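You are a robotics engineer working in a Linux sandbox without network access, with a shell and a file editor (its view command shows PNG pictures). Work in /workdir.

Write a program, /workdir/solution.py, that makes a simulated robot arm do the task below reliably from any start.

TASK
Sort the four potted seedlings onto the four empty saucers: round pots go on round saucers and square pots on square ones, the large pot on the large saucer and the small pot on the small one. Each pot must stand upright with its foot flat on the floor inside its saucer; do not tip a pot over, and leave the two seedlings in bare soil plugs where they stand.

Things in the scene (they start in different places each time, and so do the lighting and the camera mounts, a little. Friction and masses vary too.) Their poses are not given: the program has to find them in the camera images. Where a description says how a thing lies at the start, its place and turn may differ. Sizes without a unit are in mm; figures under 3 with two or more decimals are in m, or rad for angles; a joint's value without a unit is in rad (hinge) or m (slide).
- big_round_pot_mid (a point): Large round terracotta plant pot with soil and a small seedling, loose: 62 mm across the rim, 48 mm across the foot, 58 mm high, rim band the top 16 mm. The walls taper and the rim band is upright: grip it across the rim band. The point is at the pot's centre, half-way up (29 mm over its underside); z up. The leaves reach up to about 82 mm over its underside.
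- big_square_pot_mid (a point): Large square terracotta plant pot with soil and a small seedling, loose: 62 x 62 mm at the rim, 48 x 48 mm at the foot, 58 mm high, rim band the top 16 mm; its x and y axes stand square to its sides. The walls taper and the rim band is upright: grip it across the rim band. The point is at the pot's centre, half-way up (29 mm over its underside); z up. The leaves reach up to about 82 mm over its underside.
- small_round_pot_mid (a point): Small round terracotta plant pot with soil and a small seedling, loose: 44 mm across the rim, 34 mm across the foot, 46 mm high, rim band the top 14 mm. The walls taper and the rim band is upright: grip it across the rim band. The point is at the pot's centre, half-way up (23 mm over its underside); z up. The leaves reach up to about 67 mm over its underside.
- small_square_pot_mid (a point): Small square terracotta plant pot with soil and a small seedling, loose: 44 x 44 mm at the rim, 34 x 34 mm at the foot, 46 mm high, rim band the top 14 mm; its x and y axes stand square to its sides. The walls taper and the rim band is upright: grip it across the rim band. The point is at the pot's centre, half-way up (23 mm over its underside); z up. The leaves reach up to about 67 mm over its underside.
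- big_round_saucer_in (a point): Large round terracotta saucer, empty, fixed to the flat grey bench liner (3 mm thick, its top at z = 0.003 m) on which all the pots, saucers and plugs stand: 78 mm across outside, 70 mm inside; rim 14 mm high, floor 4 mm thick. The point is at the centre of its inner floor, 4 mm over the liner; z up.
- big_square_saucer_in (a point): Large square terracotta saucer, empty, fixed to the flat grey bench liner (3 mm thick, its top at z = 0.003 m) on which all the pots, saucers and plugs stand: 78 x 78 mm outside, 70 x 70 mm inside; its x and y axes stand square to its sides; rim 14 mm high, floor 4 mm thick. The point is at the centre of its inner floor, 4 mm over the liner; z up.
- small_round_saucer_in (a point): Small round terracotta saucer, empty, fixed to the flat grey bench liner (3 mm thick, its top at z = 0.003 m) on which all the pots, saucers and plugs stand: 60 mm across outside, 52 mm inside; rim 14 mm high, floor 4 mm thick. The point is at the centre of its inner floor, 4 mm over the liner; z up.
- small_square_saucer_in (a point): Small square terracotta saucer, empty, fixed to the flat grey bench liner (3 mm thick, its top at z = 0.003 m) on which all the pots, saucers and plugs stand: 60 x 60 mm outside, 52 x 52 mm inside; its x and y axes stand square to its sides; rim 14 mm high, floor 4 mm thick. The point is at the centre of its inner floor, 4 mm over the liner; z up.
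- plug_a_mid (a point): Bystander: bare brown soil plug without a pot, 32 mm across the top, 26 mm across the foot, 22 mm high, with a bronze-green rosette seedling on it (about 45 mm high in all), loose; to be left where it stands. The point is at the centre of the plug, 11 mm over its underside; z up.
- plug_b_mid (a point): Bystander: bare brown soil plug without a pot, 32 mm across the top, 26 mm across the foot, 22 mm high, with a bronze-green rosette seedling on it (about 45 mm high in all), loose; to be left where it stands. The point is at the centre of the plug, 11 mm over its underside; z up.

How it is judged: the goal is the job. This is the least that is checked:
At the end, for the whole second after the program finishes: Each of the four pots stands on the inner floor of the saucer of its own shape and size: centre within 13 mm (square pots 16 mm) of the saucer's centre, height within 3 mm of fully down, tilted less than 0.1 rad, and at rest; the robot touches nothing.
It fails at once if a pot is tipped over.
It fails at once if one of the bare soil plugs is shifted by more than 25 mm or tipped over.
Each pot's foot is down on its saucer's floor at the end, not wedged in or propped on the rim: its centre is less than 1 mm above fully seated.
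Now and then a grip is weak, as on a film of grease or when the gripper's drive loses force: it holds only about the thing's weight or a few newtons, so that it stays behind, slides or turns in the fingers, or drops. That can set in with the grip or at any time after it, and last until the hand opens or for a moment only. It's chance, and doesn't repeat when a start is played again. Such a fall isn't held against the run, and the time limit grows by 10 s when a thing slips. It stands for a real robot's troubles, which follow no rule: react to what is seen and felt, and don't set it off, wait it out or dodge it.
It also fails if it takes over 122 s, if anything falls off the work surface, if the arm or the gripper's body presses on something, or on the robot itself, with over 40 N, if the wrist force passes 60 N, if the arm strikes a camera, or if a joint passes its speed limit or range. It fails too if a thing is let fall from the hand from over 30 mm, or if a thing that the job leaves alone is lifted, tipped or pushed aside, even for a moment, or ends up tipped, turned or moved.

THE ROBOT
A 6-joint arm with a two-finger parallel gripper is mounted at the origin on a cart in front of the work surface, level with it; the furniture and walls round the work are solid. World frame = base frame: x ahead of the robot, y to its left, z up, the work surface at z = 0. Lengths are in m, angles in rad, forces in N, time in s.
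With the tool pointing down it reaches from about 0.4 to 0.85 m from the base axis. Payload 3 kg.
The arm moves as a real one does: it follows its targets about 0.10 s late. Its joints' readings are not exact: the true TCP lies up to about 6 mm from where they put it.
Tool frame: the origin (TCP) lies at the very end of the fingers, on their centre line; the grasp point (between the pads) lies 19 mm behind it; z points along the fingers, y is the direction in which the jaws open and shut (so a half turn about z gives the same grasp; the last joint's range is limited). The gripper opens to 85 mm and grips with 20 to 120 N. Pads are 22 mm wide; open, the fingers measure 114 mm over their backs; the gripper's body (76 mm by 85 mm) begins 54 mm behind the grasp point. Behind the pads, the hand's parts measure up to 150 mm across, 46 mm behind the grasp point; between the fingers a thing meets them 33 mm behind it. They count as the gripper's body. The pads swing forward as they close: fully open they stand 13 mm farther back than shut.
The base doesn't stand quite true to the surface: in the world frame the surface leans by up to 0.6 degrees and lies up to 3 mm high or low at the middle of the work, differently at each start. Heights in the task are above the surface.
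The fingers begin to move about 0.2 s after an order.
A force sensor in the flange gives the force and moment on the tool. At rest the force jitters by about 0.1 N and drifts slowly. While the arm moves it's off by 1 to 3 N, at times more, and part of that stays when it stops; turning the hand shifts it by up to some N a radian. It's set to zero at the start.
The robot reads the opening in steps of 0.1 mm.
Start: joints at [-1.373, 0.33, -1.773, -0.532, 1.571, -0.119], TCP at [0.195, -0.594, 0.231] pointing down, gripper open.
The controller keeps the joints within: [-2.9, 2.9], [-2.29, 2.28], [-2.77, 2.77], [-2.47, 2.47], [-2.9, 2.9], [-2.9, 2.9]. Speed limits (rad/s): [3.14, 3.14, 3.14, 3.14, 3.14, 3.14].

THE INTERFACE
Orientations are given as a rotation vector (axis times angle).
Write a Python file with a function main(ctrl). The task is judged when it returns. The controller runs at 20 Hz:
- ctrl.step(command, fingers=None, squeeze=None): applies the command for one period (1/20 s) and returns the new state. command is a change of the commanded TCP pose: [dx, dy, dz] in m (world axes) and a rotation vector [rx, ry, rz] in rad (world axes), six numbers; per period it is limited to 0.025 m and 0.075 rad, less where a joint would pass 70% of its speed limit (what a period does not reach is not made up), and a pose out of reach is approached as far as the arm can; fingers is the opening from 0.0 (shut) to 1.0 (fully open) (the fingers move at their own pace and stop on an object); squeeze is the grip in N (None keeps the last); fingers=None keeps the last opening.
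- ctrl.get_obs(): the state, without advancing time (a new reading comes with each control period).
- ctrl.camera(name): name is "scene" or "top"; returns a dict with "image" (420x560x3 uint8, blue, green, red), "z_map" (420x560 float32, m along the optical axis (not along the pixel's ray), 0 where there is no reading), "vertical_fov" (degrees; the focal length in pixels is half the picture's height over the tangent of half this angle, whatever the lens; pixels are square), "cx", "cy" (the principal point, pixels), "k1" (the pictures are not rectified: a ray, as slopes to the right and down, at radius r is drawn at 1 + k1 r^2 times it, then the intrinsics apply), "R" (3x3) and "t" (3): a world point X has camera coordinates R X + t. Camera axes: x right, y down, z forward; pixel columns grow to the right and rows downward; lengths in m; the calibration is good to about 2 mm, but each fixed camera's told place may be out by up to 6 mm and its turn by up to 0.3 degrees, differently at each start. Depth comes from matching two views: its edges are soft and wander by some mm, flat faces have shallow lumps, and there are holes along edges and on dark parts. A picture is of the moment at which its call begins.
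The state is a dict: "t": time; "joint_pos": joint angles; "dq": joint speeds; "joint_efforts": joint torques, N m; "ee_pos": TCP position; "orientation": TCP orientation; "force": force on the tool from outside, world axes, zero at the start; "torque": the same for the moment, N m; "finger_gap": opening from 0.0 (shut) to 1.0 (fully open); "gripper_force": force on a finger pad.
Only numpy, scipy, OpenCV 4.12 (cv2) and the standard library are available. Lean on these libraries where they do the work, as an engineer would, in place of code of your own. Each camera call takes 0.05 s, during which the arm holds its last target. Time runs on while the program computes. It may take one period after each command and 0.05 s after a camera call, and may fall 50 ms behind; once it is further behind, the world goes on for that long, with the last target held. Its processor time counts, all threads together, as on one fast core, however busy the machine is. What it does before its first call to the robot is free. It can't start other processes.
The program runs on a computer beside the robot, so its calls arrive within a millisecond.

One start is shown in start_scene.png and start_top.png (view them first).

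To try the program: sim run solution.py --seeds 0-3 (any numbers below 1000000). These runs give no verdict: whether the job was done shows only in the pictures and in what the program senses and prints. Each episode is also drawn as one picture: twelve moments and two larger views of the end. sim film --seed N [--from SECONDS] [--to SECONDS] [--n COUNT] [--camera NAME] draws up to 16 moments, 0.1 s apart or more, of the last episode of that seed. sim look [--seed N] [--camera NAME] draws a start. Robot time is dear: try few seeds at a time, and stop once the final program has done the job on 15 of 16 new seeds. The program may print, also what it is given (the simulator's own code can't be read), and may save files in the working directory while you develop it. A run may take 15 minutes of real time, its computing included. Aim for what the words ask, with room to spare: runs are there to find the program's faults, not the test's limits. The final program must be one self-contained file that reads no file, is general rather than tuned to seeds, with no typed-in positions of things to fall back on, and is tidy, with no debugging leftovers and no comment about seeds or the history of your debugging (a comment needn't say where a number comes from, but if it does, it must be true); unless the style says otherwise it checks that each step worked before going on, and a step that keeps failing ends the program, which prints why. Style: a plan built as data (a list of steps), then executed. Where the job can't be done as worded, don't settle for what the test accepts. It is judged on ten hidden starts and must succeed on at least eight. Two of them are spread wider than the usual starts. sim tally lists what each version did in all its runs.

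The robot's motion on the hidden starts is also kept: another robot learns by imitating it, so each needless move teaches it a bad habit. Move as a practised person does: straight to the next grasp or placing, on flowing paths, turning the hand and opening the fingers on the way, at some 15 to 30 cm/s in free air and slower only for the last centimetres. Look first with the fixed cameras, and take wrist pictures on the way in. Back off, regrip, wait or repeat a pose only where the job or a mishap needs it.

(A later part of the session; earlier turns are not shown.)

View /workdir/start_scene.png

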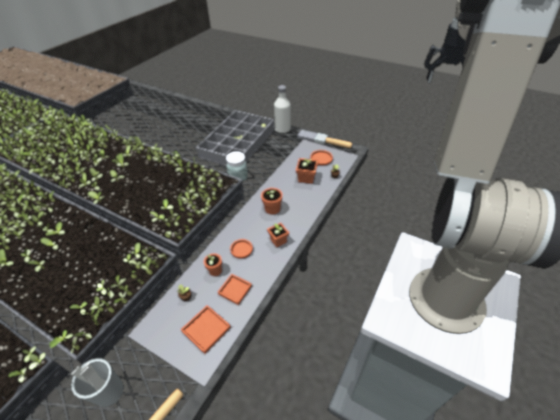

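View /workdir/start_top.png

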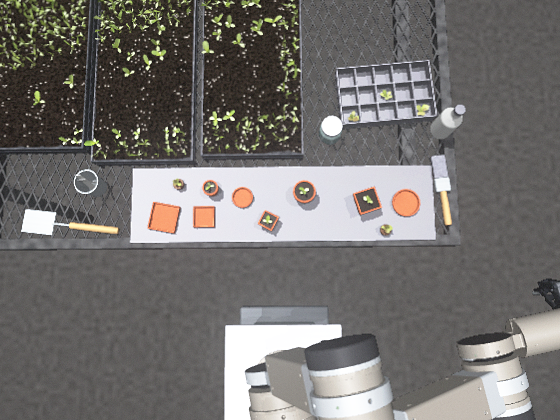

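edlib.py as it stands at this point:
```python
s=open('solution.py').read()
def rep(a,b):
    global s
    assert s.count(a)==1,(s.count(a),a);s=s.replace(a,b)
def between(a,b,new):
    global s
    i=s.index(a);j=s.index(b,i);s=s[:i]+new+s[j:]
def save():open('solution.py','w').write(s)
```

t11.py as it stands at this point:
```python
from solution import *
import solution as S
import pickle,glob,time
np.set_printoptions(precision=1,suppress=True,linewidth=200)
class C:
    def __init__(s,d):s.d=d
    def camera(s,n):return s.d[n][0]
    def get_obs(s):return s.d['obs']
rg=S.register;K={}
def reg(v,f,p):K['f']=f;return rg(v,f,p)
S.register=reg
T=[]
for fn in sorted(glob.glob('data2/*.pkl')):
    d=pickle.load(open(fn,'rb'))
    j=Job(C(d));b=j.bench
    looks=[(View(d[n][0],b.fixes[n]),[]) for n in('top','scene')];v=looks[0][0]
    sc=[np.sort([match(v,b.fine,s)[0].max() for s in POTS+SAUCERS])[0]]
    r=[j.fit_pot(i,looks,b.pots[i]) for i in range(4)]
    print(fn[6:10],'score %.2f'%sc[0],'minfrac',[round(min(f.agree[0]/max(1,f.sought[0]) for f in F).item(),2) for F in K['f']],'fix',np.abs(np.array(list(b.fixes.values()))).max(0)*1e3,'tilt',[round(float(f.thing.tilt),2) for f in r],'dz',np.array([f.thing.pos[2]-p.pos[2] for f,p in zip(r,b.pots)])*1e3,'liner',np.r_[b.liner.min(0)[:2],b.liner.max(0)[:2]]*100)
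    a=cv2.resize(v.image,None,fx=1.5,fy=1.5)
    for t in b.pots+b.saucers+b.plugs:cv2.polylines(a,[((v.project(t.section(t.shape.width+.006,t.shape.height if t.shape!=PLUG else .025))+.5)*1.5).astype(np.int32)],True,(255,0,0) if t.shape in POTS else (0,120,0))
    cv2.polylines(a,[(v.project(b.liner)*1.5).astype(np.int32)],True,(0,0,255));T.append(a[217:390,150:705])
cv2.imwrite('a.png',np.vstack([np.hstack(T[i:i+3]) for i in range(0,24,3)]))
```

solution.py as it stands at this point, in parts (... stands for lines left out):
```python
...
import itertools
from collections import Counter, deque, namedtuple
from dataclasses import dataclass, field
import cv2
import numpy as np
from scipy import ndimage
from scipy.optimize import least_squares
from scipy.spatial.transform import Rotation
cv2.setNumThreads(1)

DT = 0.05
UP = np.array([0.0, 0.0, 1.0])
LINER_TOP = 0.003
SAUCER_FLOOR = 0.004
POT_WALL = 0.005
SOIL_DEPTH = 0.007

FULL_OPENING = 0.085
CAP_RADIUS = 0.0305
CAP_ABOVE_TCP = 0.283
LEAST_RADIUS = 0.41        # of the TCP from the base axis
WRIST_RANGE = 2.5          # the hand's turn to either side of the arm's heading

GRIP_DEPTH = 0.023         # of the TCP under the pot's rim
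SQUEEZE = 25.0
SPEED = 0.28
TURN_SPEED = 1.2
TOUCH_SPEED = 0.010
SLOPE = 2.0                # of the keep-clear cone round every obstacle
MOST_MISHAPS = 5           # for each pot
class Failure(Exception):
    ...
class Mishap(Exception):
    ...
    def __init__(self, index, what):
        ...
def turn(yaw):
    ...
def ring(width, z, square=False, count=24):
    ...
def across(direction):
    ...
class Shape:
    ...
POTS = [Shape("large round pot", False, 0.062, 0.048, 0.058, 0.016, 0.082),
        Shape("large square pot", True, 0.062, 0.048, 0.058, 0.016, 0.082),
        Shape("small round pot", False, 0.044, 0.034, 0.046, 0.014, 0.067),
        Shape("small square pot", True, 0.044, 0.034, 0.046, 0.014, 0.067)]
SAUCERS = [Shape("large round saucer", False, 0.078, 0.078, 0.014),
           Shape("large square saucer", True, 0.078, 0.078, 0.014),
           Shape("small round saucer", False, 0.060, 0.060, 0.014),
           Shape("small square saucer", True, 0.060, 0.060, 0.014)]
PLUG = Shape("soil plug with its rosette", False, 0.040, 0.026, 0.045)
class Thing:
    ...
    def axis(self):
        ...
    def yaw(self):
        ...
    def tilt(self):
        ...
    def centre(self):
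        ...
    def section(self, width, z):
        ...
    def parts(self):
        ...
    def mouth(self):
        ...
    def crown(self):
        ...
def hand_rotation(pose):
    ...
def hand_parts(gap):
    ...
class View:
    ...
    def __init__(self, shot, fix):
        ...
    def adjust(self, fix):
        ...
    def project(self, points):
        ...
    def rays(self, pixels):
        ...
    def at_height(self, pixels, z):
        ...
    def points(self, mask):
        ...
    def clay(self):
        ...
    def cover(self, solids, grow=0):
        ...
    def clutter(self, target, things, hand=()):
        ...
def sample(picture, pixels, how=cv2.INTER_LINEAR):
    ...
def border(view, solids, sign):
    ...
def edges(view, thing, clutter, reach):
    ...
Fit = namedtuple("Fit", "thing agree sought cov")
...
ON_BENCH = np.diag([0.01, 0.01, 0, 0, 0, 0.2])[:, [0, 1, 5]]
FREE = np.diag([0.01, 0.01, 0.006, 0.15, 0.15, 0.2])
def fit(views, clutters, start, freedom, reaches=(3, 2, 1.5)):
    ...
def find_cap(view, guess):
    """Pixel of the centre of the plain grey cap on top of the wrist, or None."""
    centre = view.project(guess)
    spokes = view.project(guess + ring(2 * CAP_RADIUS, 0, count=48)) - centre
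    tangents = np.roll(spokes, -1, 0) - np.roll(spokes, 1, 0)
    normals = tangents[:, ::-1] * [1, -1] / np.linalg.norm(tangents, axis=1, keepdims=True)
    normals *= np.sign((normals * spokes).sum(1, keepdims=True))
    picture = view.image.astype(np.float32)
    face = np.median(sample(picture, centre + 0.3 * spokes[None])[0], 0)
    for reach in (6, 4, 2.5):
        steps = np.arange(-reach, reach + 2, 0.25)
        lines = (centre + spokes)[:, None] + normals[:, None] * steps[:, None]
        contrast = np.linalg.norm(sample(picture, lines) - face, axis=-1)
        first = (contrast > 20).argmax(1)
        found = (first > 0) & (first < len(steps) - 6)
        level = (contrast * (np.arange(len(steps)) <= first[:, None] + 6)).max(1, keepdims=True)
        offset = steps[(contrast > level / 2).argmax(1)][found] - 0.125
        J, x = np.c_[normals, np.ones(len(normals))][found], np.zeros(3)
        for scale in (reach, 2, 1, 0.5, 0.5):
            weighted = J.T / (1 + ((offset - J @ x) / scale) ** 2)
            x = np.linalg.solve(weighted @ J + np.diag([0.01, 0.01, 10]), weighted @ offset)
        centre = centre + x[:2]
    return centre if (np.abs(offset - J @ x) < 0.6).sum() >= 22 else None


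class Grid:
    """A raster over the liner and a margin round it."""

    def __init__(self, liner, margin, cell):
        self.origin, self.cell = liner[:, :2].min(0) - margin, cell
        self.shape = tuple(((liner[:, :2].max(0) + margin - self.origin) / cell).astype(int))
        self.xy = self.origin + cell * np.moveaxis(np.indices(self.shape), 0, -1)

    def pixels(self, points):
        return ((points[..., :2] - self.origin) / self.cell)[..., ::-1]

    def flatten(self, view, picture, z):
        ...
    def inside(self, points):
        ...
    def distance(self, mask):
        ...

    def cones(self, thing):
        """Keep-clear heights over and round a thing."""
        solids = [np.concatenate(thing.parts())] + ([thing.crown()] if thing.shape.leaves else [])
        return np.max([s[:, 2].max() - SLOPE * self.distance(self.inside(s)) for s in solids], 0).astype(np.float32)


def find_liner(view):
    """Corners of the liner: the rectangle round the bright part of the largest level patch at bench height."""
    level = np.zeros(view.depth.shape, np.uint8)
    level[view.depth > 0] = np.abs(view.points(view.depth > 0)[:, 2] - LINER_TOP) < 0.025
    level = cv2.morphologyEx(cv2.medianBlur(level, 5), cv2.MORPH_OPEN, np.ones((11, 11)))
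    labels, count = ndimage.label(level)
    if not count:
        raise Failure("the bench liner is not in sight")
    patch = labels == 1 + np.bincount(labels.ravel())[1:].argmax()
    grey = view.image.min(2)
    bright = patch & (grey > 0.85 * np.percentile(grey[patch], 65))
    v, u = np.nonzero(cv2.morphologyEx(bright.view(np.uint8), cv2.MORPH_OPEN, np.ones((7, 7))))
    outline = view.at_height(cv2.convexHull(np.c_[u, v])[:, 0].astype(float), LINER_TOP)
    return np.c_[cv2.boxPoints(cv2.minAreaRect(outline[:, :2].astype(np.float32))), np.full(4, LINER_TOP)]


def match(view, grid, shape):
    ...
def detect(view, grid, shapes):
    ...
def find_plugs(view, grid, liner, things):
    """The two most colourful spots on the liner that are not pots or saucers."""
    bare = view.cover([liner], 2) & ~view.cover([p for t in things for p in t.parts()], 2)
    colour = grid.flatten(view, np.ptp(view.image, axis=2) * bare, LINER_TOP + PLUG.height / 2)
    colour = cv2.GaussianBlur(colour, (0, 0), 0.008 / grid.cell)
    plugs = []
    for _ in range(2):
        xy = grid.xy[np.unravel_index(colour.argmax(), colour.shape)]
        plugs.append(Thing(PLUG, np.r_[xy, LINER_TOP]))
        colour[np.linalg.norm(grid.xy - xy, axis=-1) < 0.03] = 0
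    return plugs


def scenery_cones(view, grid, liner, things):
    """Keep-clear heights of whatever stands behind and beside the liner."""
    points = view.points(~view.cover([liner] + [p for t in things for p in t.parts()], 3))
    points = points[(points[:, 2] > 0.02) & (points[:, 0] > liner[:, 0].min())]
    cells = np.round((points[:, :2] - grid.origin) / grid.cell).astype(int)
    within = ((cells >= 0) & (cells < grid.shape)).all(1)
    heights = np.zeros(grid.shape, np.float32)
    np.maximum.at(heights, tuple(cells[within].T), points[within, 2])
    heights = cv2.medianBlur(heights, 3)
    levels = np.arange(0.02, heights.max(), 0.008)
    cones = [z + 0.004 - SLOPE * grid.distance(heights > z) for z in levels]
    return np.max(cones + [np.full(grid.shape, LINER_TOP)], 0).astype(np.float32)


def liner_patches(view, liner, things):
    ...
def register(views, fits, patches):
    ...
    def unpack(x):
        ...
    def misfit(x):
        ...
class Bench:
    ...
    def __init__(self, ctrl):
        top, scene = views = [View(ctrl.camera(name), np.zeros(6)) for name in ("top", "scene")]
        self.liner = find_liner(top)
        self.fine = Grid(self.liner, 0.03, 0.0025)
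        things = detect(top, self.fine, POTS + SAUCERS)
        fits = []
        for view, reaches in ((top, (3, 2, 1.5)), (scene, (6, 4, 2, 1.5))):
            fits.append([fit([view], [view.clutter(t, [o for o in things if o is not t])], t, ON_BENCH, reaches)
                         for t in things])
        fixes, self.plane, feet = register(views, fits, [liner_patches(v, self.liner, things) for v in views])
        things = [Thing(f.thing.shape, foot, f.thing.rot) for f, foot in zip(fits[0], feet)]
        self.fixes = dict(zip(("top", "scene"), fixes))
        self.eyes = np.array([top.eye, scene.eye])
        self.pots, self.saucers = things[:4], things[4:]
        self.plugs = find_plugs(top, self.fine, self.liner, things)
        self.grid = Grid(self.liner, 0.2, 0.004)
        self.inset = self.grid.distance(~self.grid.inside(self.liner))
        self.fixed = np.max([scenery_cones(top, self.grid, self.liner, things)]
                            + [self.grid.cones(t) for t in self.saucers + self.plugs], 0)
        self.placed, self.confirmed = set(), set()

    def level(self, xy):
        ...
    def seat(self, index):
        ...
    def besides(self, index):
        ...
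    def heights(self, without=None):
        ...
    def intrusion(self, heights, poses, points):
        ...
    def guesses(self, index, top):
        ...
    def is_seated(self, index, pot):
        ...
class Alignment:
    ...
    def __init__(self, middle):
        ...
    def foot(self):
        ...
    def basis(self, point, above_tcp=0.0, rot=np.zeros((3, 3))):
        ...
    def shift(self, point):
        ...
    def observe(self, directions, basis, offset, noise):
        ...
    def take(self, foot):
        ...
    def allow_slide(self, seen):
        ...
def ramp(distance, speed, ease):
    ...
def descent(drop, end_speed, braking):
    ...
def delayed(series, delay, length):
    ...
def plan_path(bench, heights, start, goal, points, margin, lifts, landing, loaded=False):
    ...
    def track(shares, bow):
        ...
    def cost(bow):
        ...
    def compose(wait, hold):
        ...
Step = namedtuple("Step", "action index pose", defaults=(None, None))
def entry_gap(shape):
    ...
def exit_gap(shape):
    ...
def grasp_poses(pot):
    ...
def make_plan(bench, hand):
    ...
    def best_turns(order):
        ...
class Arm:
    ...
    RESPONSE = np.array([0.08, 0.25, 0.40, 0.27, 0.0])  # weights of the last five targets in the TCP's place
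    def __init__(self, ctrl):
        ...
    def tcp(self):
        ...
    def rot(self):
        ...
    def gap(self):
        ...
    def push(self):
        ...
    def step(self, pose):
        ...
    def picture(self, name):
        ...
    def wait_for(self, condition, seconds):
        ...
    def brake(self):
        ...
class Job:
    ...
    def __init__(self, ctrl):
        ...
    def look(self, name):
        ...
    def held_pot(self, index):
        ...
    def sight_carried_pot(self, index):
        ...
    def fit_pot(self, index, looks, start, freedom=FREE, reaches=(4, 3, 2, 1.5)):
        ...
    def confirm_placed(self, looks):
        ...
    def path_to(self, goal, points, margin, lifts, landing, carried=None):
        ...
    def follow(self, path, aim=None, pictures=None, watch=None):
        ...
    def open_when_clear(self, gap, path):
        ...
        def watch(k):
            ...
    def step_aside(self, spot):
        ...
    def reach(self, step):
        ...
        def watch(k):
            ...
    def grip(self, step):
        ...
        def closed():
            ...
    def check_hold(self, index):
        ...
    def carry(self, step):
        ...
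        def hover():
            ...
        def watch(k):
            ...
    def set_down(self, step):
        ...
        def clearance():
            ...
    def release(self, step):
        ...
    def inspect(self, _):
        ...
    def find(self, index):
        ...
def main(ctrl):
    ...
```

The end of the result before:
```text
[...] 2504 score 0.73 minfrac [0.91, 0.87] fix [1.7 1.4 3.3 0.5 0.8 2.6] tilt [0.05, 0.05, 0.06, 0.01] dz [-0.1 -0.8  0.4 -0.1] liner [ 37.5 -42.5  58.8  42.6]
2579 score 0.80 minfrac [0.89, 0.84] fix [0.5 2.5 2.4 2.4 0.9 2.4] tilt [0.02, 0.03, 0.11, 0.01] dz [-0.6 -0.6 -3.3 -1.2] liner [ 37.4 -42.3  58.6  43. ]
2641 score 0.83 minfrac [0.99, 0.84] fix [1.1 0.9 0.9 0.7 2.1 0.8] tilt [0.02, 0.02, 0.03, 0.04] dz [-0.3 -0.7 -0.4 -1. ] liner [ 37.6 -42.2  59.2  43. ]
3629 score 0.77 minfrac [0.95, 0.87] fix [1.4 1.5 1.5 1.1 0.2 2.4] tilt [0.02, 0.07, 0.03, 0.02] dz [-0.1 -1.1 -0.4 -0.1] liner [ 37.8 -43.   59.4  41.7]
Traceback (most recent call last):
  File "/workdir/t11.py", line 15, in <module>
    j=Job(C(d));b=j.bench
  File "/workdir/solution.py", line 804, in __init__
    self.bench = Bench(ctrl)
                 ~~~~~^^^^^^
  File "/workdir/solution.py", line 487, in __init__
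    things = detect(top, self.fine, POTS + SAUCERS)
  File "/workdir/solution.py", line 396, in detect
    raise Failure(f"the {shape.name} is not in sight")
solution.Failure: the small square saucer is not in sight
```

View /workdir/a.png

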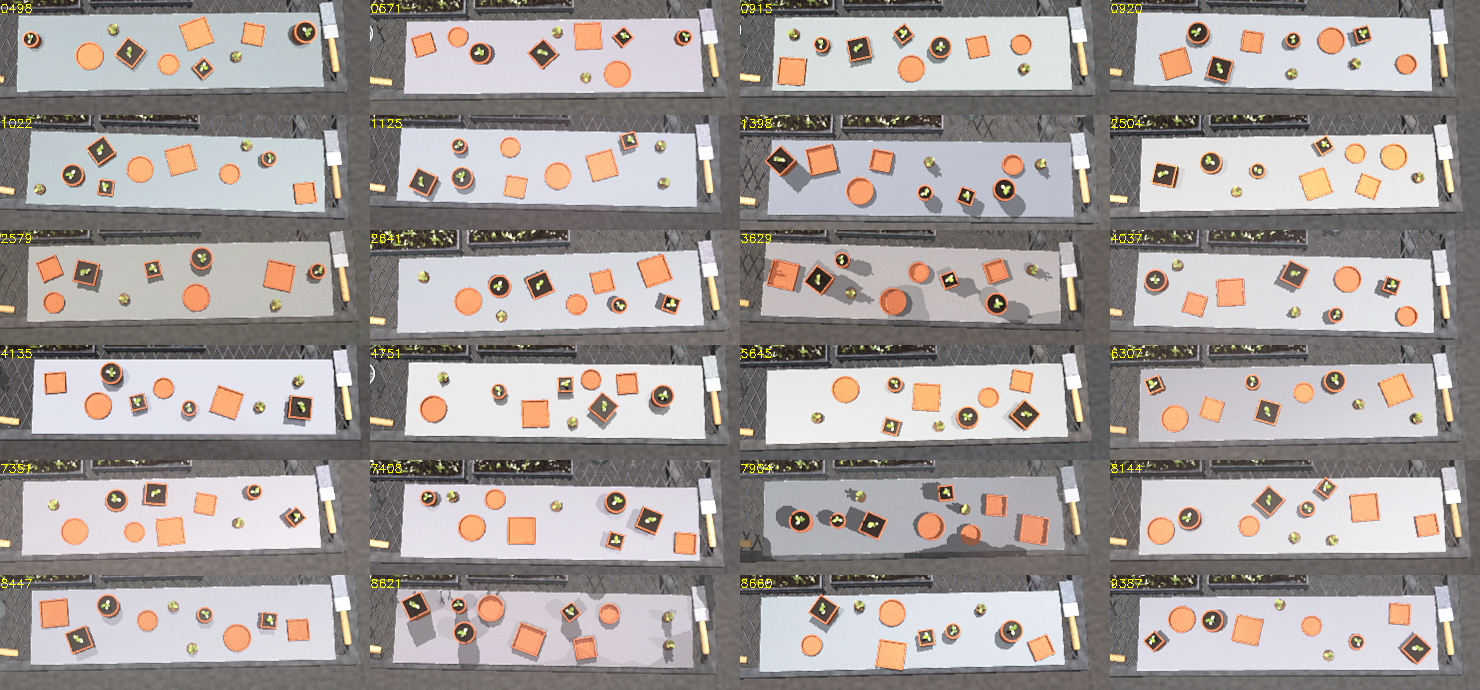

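```bash
cd /workdir; cat > ed3.py <<'E'
from edlib import *
between('    """Corners of the liner',"    outline = view.at_height",'''    """Corners of the liner: the rectangle round the large bright patches at bench height."""
    level = np.zeros(view.depth.shape, np.uint8)
    level[view.depth > 0] = np.abs(view.points(view.depth > 0)[:, 2] - LINER_TOP) < 0.025
    level = cv2.medianBlur(level, 5) > 0
    grey = view.image.min(2)
    bright = level & (grey > 0.8 * np.percentile(grey[level], 80))
    labels, _ = ndimage.label(ndimage.binary_opening(bright, np.ones((5, 5))))
    areas = np.bincount(labels.ravel())
    v, u = np.nonzero((labels > 0) & (areas[labels] > 900))
    if not len(u):
        raise Failure("the bench liner is not in sight")
''')
save()
E
python3 ed3.py; python3 t11.py
```

View /workdir/a.png

```text
0498 score 0.79 minfrac [0.95, 0.78] fix [2.6 0.7 2.2 2.3 3.3 2.4] tilt [0.01, 0.04, 0.03, 0.01] dz [ 2.3 -1.9 -3.1  0.5] liner [-11.4 -43.2  59.6  43.1]
0571 score 0.81 minfrac [0.97, 0.84] fix [0.3 2.  2.4 1.1 9.3 5.2] tilt [0.02, 0.05, 0.02, 0.05] dz [-1.2 -0.7  1.9  1. ] liner [-11.2 -41.8  59.3  43.2]
0915 score 0.80 minfrac [0.9, 0.79] fix [4.2 2.9 1.1 4.6 0.5 5.6] tilt [0.02, 0.0, 0.03, 0.01] dz [ 2.2 -1.7 -2.1  0.5] liner [-13.  -44.4  59.2  41.6]
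0920 score 0.79 minfrac [0.92, 0.73] fix [ 3.9 19.1  9.5 10.8 22.7 56.1] tilt [0.17, 0.05, 0.05, 0.02] dz [0.9 4.1 4.9 1.7] liner [-13.4 -43.7  59.9  42.5]
1022 score 0.82 minfrac [0.88, 0.78] fix [ 0.4  6.7  1.   1.  11.7 12.9] tilt [0.02, 0.06, 0.07, 0.0] dz [-2.4 -3.8  2.7 -0.5] liner [-11.8 -42.8  59.4  43. ]
1125 score 0.71 minfrac [0.88, 0.85] fix [2.2 5.7 0.8 6.4 7.5 9.9] tilt [0.02, 0.08, 0.05, 0.03] dz [-0.4 -3.8 -2.3  5.1] liner [-13.4 -43.7  59.7  42.9]
1398 score 0.76 minfrac [0.96, 0.85] fix [11.2 32.3 78.3 70.6 91.1 63.5] tilt [0.24, 0.45, 0.16, 0.22] dz [ 8.8 -3.3 -9.7  6.5] liner [-10.6 -58.2  87.1  46.1]
2504 score 0.76 minfrac [0.91, 0.87] fix [1.4 4.5 3.3 2.8 3.9 3.7] tilt [0.04, 0.05, 0.05, 0.01] dz [-2.7 -4.2 -0.2  0.6] liner [-10.9 -42.7  58.8  42.8]
2579 score 0.79 minfrac [0.89, 0.84] fix [0.8 2.4 6.8 2.2 5.9 6.4] tilt [0.03, 0.05, 0.13, 0.04] dz [-1.8 -3.5  2.6 -2.6] liner [-12.  -42.5  58.6  43. ]
2641 score 0.82 minfrac [0.99, 0.84] fix [ 0.7  0.7  0.6  2.2  4.1 22.5] tilt [0.03, 0.03, 0.02, 0.05] dz [-2.8 -1.8 -0.   1.8] liner [ -8.6 -42.6  59.2  43.3]
3629 score 0.76 minfrac [0.95, 0.88] fix [ 8.1  3.3  5.   7.5  5.3 18.1] tilt [0.01, 0.07, 0.07, 0.02] dz [ 6.4 -3.3 -6.   1. ] liner [-12.5 -43.4  59.4  42.6]
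4037 score 0.77 minfrac [0.92, 0.75] fix [1.3 2.7 4.3 7.2 1.4 7.1] tilt [0.03, 0.01, 0.06, 0.04] dz [-2.8 -1.4  5.1  3.7] liner [-11.7 -58.7  88.9  47.6]
4135 score 0.76 minfrac [0.92, 0.73] fix [0.2 2.5 0.4 4.7 7.4 2.8] tilt [0.04, 0.02, 0.06, 0.06] dz [-1.   3.9  1.4 -0.6] liner [-12.6 -42.1  58.7  43.4]
4751 score 0.81 minfrac [0.9, 0.76] fix [1.8 0.7 1.4 4.7 5.3 6.1] tilt [0.04, 0.03, 0.03, 0.02] dz [ 5.1  4.1 -2.9  1.8] liner [-11.1 -42.8  60.   43. ]
5645 score 0.78 minfrac [0.88, 0.9] fix [2.1 2.8 1.8 2.6 2.2 2.4] tilt [0.02, 0.05, 0.03, 0.01] dz [ 2.6  4.5 -2.6 -3. ] liner [-10.3 -43.3  59.3  42.4]
6307 score 0.80 minfrac [0.89, 0.88] fix [3.6 1.4 2.5 7.7 5.2 1.2] tilt [0.03, 0.01, 0.05, 0.03] dz [ 2.7  1.  -0.4 -5.9] liner [-10.8 -42.7  59.7  43.4]
7351 score 0.78 minfrac [0.97, 0.88] fix [ 7.5 18.1  7.   6.7 19.9 33.9] tilt [0.08, 0.01, 0.02, 0.02] dz [-6.8 -5.8 -0.2 -0.5] liner [-12.  -42.6  59.2  43. ]
7408 score 0.77 minfrac [0.88, 0.84] fix [2.6 0.7 1.5 3.7 0.3 4.1] tilt [0.02, 0.02, 0.01, 0.01] dz [ 0.2  1.5 -4.   2.2] liner [-10.3 -43.2  59.   42.4]
7904 score 0.80 minfrac [1.0, 0.94] fix [2.9 2.3 1.  2.6 4.  8.7] tilt [0.02, 0.01, 0.02, 0.02] dz [-4.1 -1.  -2.1 -1.4] liner [-11.6 -44.1  59.3  41.9]
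8144 score 0.84 minfrac [0.89, 0.7] fix [1.6 0.6 2.6 0.6 7.4 5.4] tilt [0.05, 0.06, 0.07, 0.03] dz [-1.1 -0.5  1.3  1.2] liner [-10.4 -42.5  59.2  42.9]
8447 score 0.83 minfrac [1.0, 0.87] fix [0.4 0.5 2.1 1.9 5.6 4.4] tilt [0.03, 0.01, 0.04, 0.02] dz [-0.7 -2.   2.4  2.9] liner [-12.2 -43.1  59.8  42.8]
8621 score 0.73 minfrac [0.93, 0.83] fix [ 9.4  7.1  1.4 10.9 17.4 52.3] tilt [0.04, 0.2, 0.08, 0.02] dz [ -3.1 -10.6  -5.6  -0.5] liner [-13.4 -44.2  58.9  42.6]
8660 score 0.74 minfrac [0.88, 0.77] fix [ 1.1  8.9  5.6  2.6 10.9 23.6] tilt [0.01, 0.05, 0.01, 0.03] dz [ 0.6 -2.7  2.   2.6] liner [-10.6 -42.9  59.6  43.7]
9387 score 0.77 minfrac [0.9, 0.66] fix [1.7 1.8 3.1 4.  1.2 6.9] tilt [0.03, 0.06, 0.03, 0.02] dz [-1.2  4.9  2.9 -2.9] liner [-11.3 -42.8  58.8  43.3]
```

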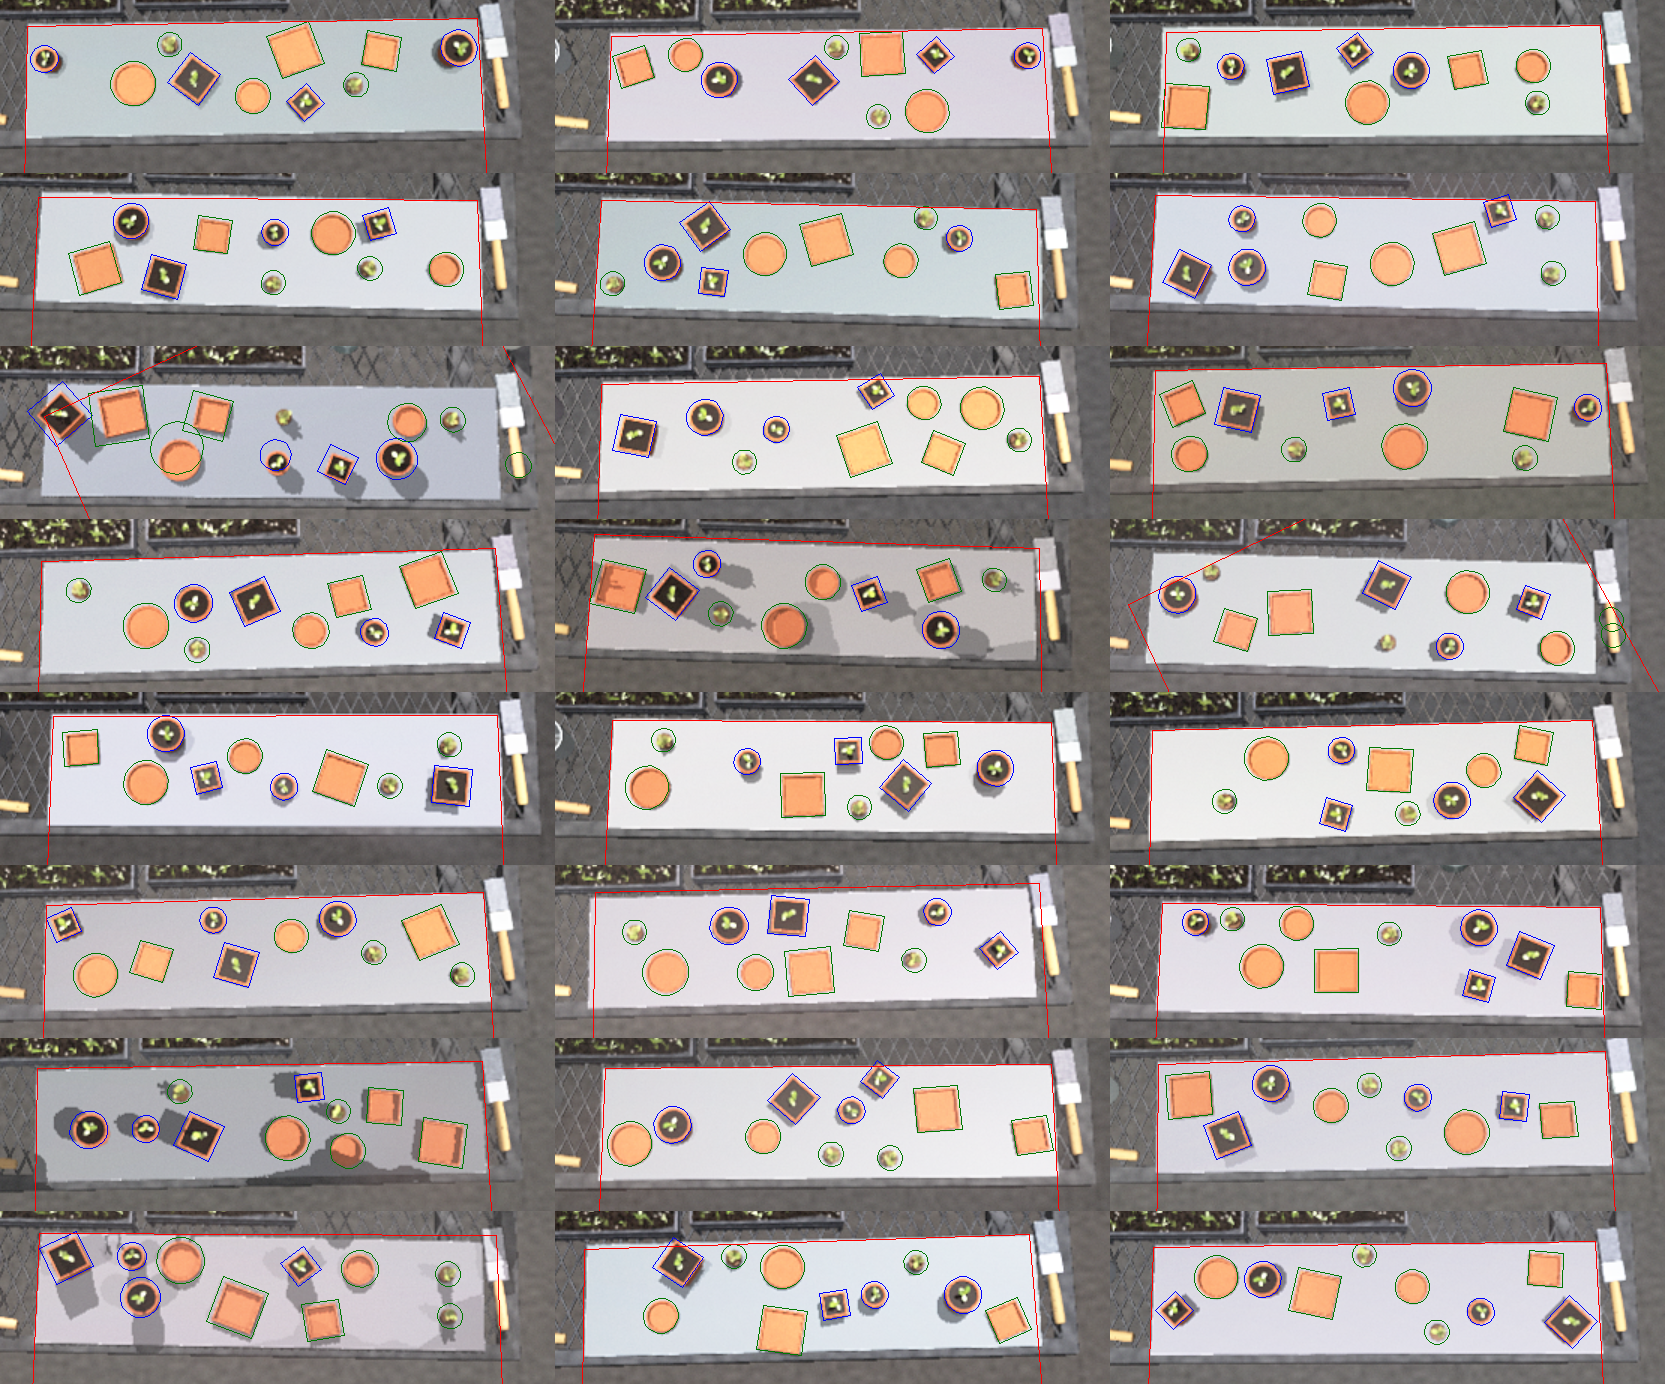

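```bash
cd /workdir; cat > ed4.py <<'E'
from edlib import *
between('def find_liner',"\n\ndef match",'''def find_liner(view, things):
    """Corners of the liner: the rectangle round the plain grey ground on which the things stand."""
    solids = [part for thing in things for part in thing.parts()]
    around = view.cover(solids, 6) & ~view.cover(solids, 3)
    grey = view.image.min(2)
    plain = np.abs(grey / np.percentile(grey[around], 70) - 1) < 0.15
    labels, _ = ndimage.label(ndimage.binary_opening(plain, np.ones((7, 7))))
    v, u = np.nonzero(np.isin(labels, np.unique(labels[around])) & (labels > 0))
    outline = view.at_height(cv2.convexHull(np.c_[u, v])[:, 0].astype(float), LINER_TOP)
    outline = np.r_[outline, [thing.pos for thing in things]][:, :2].astype(np.float32)
    return np.c_[cv2.boxPoints(cv2.minAreaRect(outline)), np.full(4, LINER_TOP)]
''')
between('    """The two most colourful',"\n\ndef scenery",'''    """The colourful spots on the liner that are not pots or saucers; a doubtful one is kept clear of too."""
    bare = view.cover([liner], 3) & ~view.cover([p for t in things for p in t.parts()], 2)
    colour = grid.flatten(view, np.ptp(view.image, axis=2) * bare, LINER_TOP + PLUG.height / 2)
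    colour = cv2.GaussianBlur(colour, (0, 0), 0.008 / grid.cell) - cv2.GaussianBlur(colour, (0, 0), 0.025 / grid.cell)
    spots = []
    for _ in range(4):
        xy = grid.xy[np.unravel_index(colour.argmax(), colour.shape)]
        spots.append((colour.max(), Thing(PLUG, np.r_[xy, LINER_TOP])))
        colour[np.linalg.norm(grid.xy - xy, axis=-1) < 0.03] = 0
    return [plug for strength, plug in spots if strength >= 0.55 * spots[1][0]]
''')
rep('''        self.liner = find_liner(top)
        self.fine = Grid(self.liner, 0.03, 0.0025)
        things = detect(top, self.fine, POTS + SAUCERS)
''','''        search = Grid(SEARCH_AREA, 0, 0.0025)
        things = detect(top, search, POTS + SAUCERS)
        self.liner = find_liner(top, things)
''')
rep("find_plugs(top, self.fine,","find_plugs(top, search,")
rep("SOIL_DEPTH = 0.007\n","SOIL_DEPTH = 0.007\nSEARCH_AREA = np.array([[0.32, -0.52], [0.72, 0.52]])  # opposite corners of the space before the robot\n")
rep('''"""A raster over the liner and a margin round it."""

    def __init__(self, liner, margin, cell):
        self.origin, self.cell = liner[:, :2].min(0) - margin, cell
        self.shape = tuple(((liner[:, :2].max(0)''','''"""A raster over the area of some corner points and a margin round it."""

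    def __init__(self, corners, margin, cell):
        self.origin, self.cell = corners[:, :2].min(0) - margin, cell
        self.shape = tuple(((corners[:, :2].max(0)''')
save()
E
python3 ed4.py; sed -i 's/b.fine/Grid(SEARCH_AREA,0,.0025)/' t11.py; python3 t11.py
```

View /workdir/a.png

```text
0498 score 0.79 minfrac [0.95, 0.78] fix [1.3 0.9 2.4 0.8 0.5 1.2] tilt [0.0, 0.03, 0.03, 0.0] dz [-1.  -1.2 -0.5 -0.7] liner [ 38.1 -42.9  59.8  43.1]
0571 score 0.77 minfrac [0.97, 0.84] fix [1.5 0.2 2.1 1.2 5.9 5.5] tilt [0.01, 0.06, 0.02, 0.05] dz [-0.4 -1.5 -1.2 -1.2] liner [ 38.1 -42.3  59.5  43.4]
0915 score 0.81 minfrac [0.9, 0.8] fix [2.2 1.3 1.2 1.8 1.2 2.2] tilt [0.02, 0.01, 0.03, 0.02] dz [ 0.  -1.   0.3  0. ] liner [ 37.6 -43.7  59.2  42.4]
0920 score 0.78 minfrac [0.92, 0.72] fix [2.3 0.2 1.2 0.6 1.7 3.6] tilt [0.05, 0.03, 0.07, 0.03] dz [ 1.  -0.6  0.5 -0.9] liner [ 38.2 -43.3  59.9  42.8]
1022 score 0.78 minfrac [0.88, 0.79] fix [3.8 1.3 1.3 0.9 0.2 1.3] tilt [0.02, 0.06, 0.06, 0.01] dz [-1.  -1.  -0.6 -0.7] liner [ 37.9 -42.7  59.5  43.2]
1125 score 0.71 minfrac [0.88, 0.87] fix [1.9 1.1 0.5 1.2 1.  3.1] tilt [0.03, 0.08, 0.05, 0.03] dz [ 0.2 -0.2  0.3 -0.6] liner [ 37.9 -43.4  59.6  42.9]
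1398 score 0.74 minfrac [0.96, 0.86] fix [0.6 1.3 0.7 1.3 0.4 1.6] tilt [0.02, 0.02, 0.02, 0.02] dz [ 0.1 -0.8  0.7 -0.2] liner [ 37.1 -43.   58.5  42.6]
2504 score 0.73 minfrac [0.91, 0.87] fix [1.6 1.5 3.3 0.4 0.6 2.7] tilt [0.05, 0.05, 0.06, 0.01] dz [-0.1 -0.8  0.4 -0.1] liner [ 37.7 -42.8  59.4  42.8]
2579 score 0.78 minfrac [0.89, 0.84] fix [0.7 2.6 2.4 2.4 1.  2.3] tilt [0.02, 0.03, 0.12, 0.01] dz [-0.5 -0.6 -3.3 -1.2] liner [ 37.4 -42.4  58.9  43.3]
2641 score 0.85 minfrac [0.99, 0.84] fix [1.1 0.9 0.9 0.6 2.1 0.9] tilt [0.02, 0.02, 0.03, 0.04] dz [-0.3 -0.6 -0.4 -1. ] liner [ 37.6 -42.4  59.4  43.5]
3629 score 0.78 minfrac [0.95, 0.87] fix [1.5 1.4 1.5 1.2 0.  2.4] tilt [0.02, 0.07, 0.04, 0.02] dz [-0.3 -1.2 -0.4 -0. ] liner [ 37.9 -43.4  59.7  42.5]
4037 score 0.80 minfrac [0.92, 0.8] fix [2.3 0.8 0.5 1.5 2.3 6. ] tilt [0.04, 0.02, 0.05, 0.04] dz [-0.   0.1  1.2  0. ] liner [ 38.5 -42.7  60.   43.7]
4135 score 0.77 minfrac [0.92, 0.73] fix [3.1 2.1 0.9 1.1 0.9 2. ] tilt [0.03, 0.02, 0.05, 0.06] dz [-0.1  0.1  0.2 -0.5] liner [ 37.6 -42.   58.8  43.8]
4751 score 0.78 minfrac [0.9, 0.77] fix [1.1 2.3 0.9 2.8 0.9 0.5] tilt [0.04, 0.0, 0.04, 0.02] dz [-0.8  0.7  0.2  1.1] liner [ 38.6 -42.8  60.1  43. ]
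5645 score 0.76 minfrac [0.88, 0.91] fix [1.5 2.  0.3 0.9 1.3 2. ] tilt [0.01, 0.05, 0.02, 0.01] dz [-0.1 -1.6 -0.6 -1.2] liner [ 37.8 -43.2  59.3  42.7]
6307 score 0.79 minfrac [0.89, 0.88] fix [1.2 1.7 0.5 2.  1.3 2. ] tilt [0.04, 0.01, 0.05, 0.03] dz [-0.4 -0.9  0.7 -0.6] liner [ 38.2 -42.1  59.7  43.6]
7351 score 0.78 minfrac [0.99, 0.89] fix [1.  0.3 0.5 0.5 1.3 3.5] tilt [0.03, 0.0, 0.03, 0.02] dz [-0.3 -0.7 -0.8 -0.5] liner [ 37.9 -42.7  59.4  43.2]
7408 score 0.76 minfrac [0.88, 0.83] fix [0.4 1.6 0.2 1.2 1.2 3.4] tilt [0.02, 0.02, 0.01, 0.01] dz [-0.9 -1.  -1.4 -0.4] liner [ 37.7 -43.   59.3  42.7]
7904 score 0.77 minfrac [1.0, 0.96] fix [2.  1.1 1.7 0.5 1.4 1.8] tilt [0.01, 0.01, 0.01, 0.02] dz [-0.5 -0.4  0.2  1.7] liner [ 37.7 -43.8  59.4  42.2]
8144 score 0.81 minfrac [0.89, 0.66] fix [2.  0.8 2.  0.5 2.2 1.5] tilt [0.06, 0.06, 0.07, 0.04] dz [-0.  -0.5  0.3  0.5] liner [ 37.9 -42.5  59.2  43.3]
8447 score 0.79 minfrac [1.0, 0.87] fix [1.5 1.8 0.8 3.7 0.6 1.9] tilt [0.03, 0.01, 0.04, 0.02] dz [-0.4 -1.1  0.8 -0.1] liner [ 38.3 -42.9  59.9  43.2]
8621 score 0.80 minfrac [0.93, 0.83] fix [0.6 0.6 2.9 0.4 0.8 1.5] tilt [0.0, 0.01, 0.03, 0.02] dz [ 0.6 -0.   0.4 -1.1] liner [ 37.3 -42.9  58.9  42.7]
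8660 score 0.71 minfrac [0.88, 0.76] fix [1.  0.9 1.9 0.5 0.8 0.8] tilt [0.02, 0.04, 0.04, 0.03] dz [-1.5 -0.5 -0.1  0.2] liner [ 37.7 -42.4  59.6  43.8]
9387 score 0.77 minfrac [0.89, 0.67] fix [0.7 1.8 3.1 1.2 0.8 4.4] tilt [0.03, 0.07, 0.03, 0.02] dz [-0.6  1.   0.7 -1.3] liner [ 37.2 -42.5  58.8  43.2]
```

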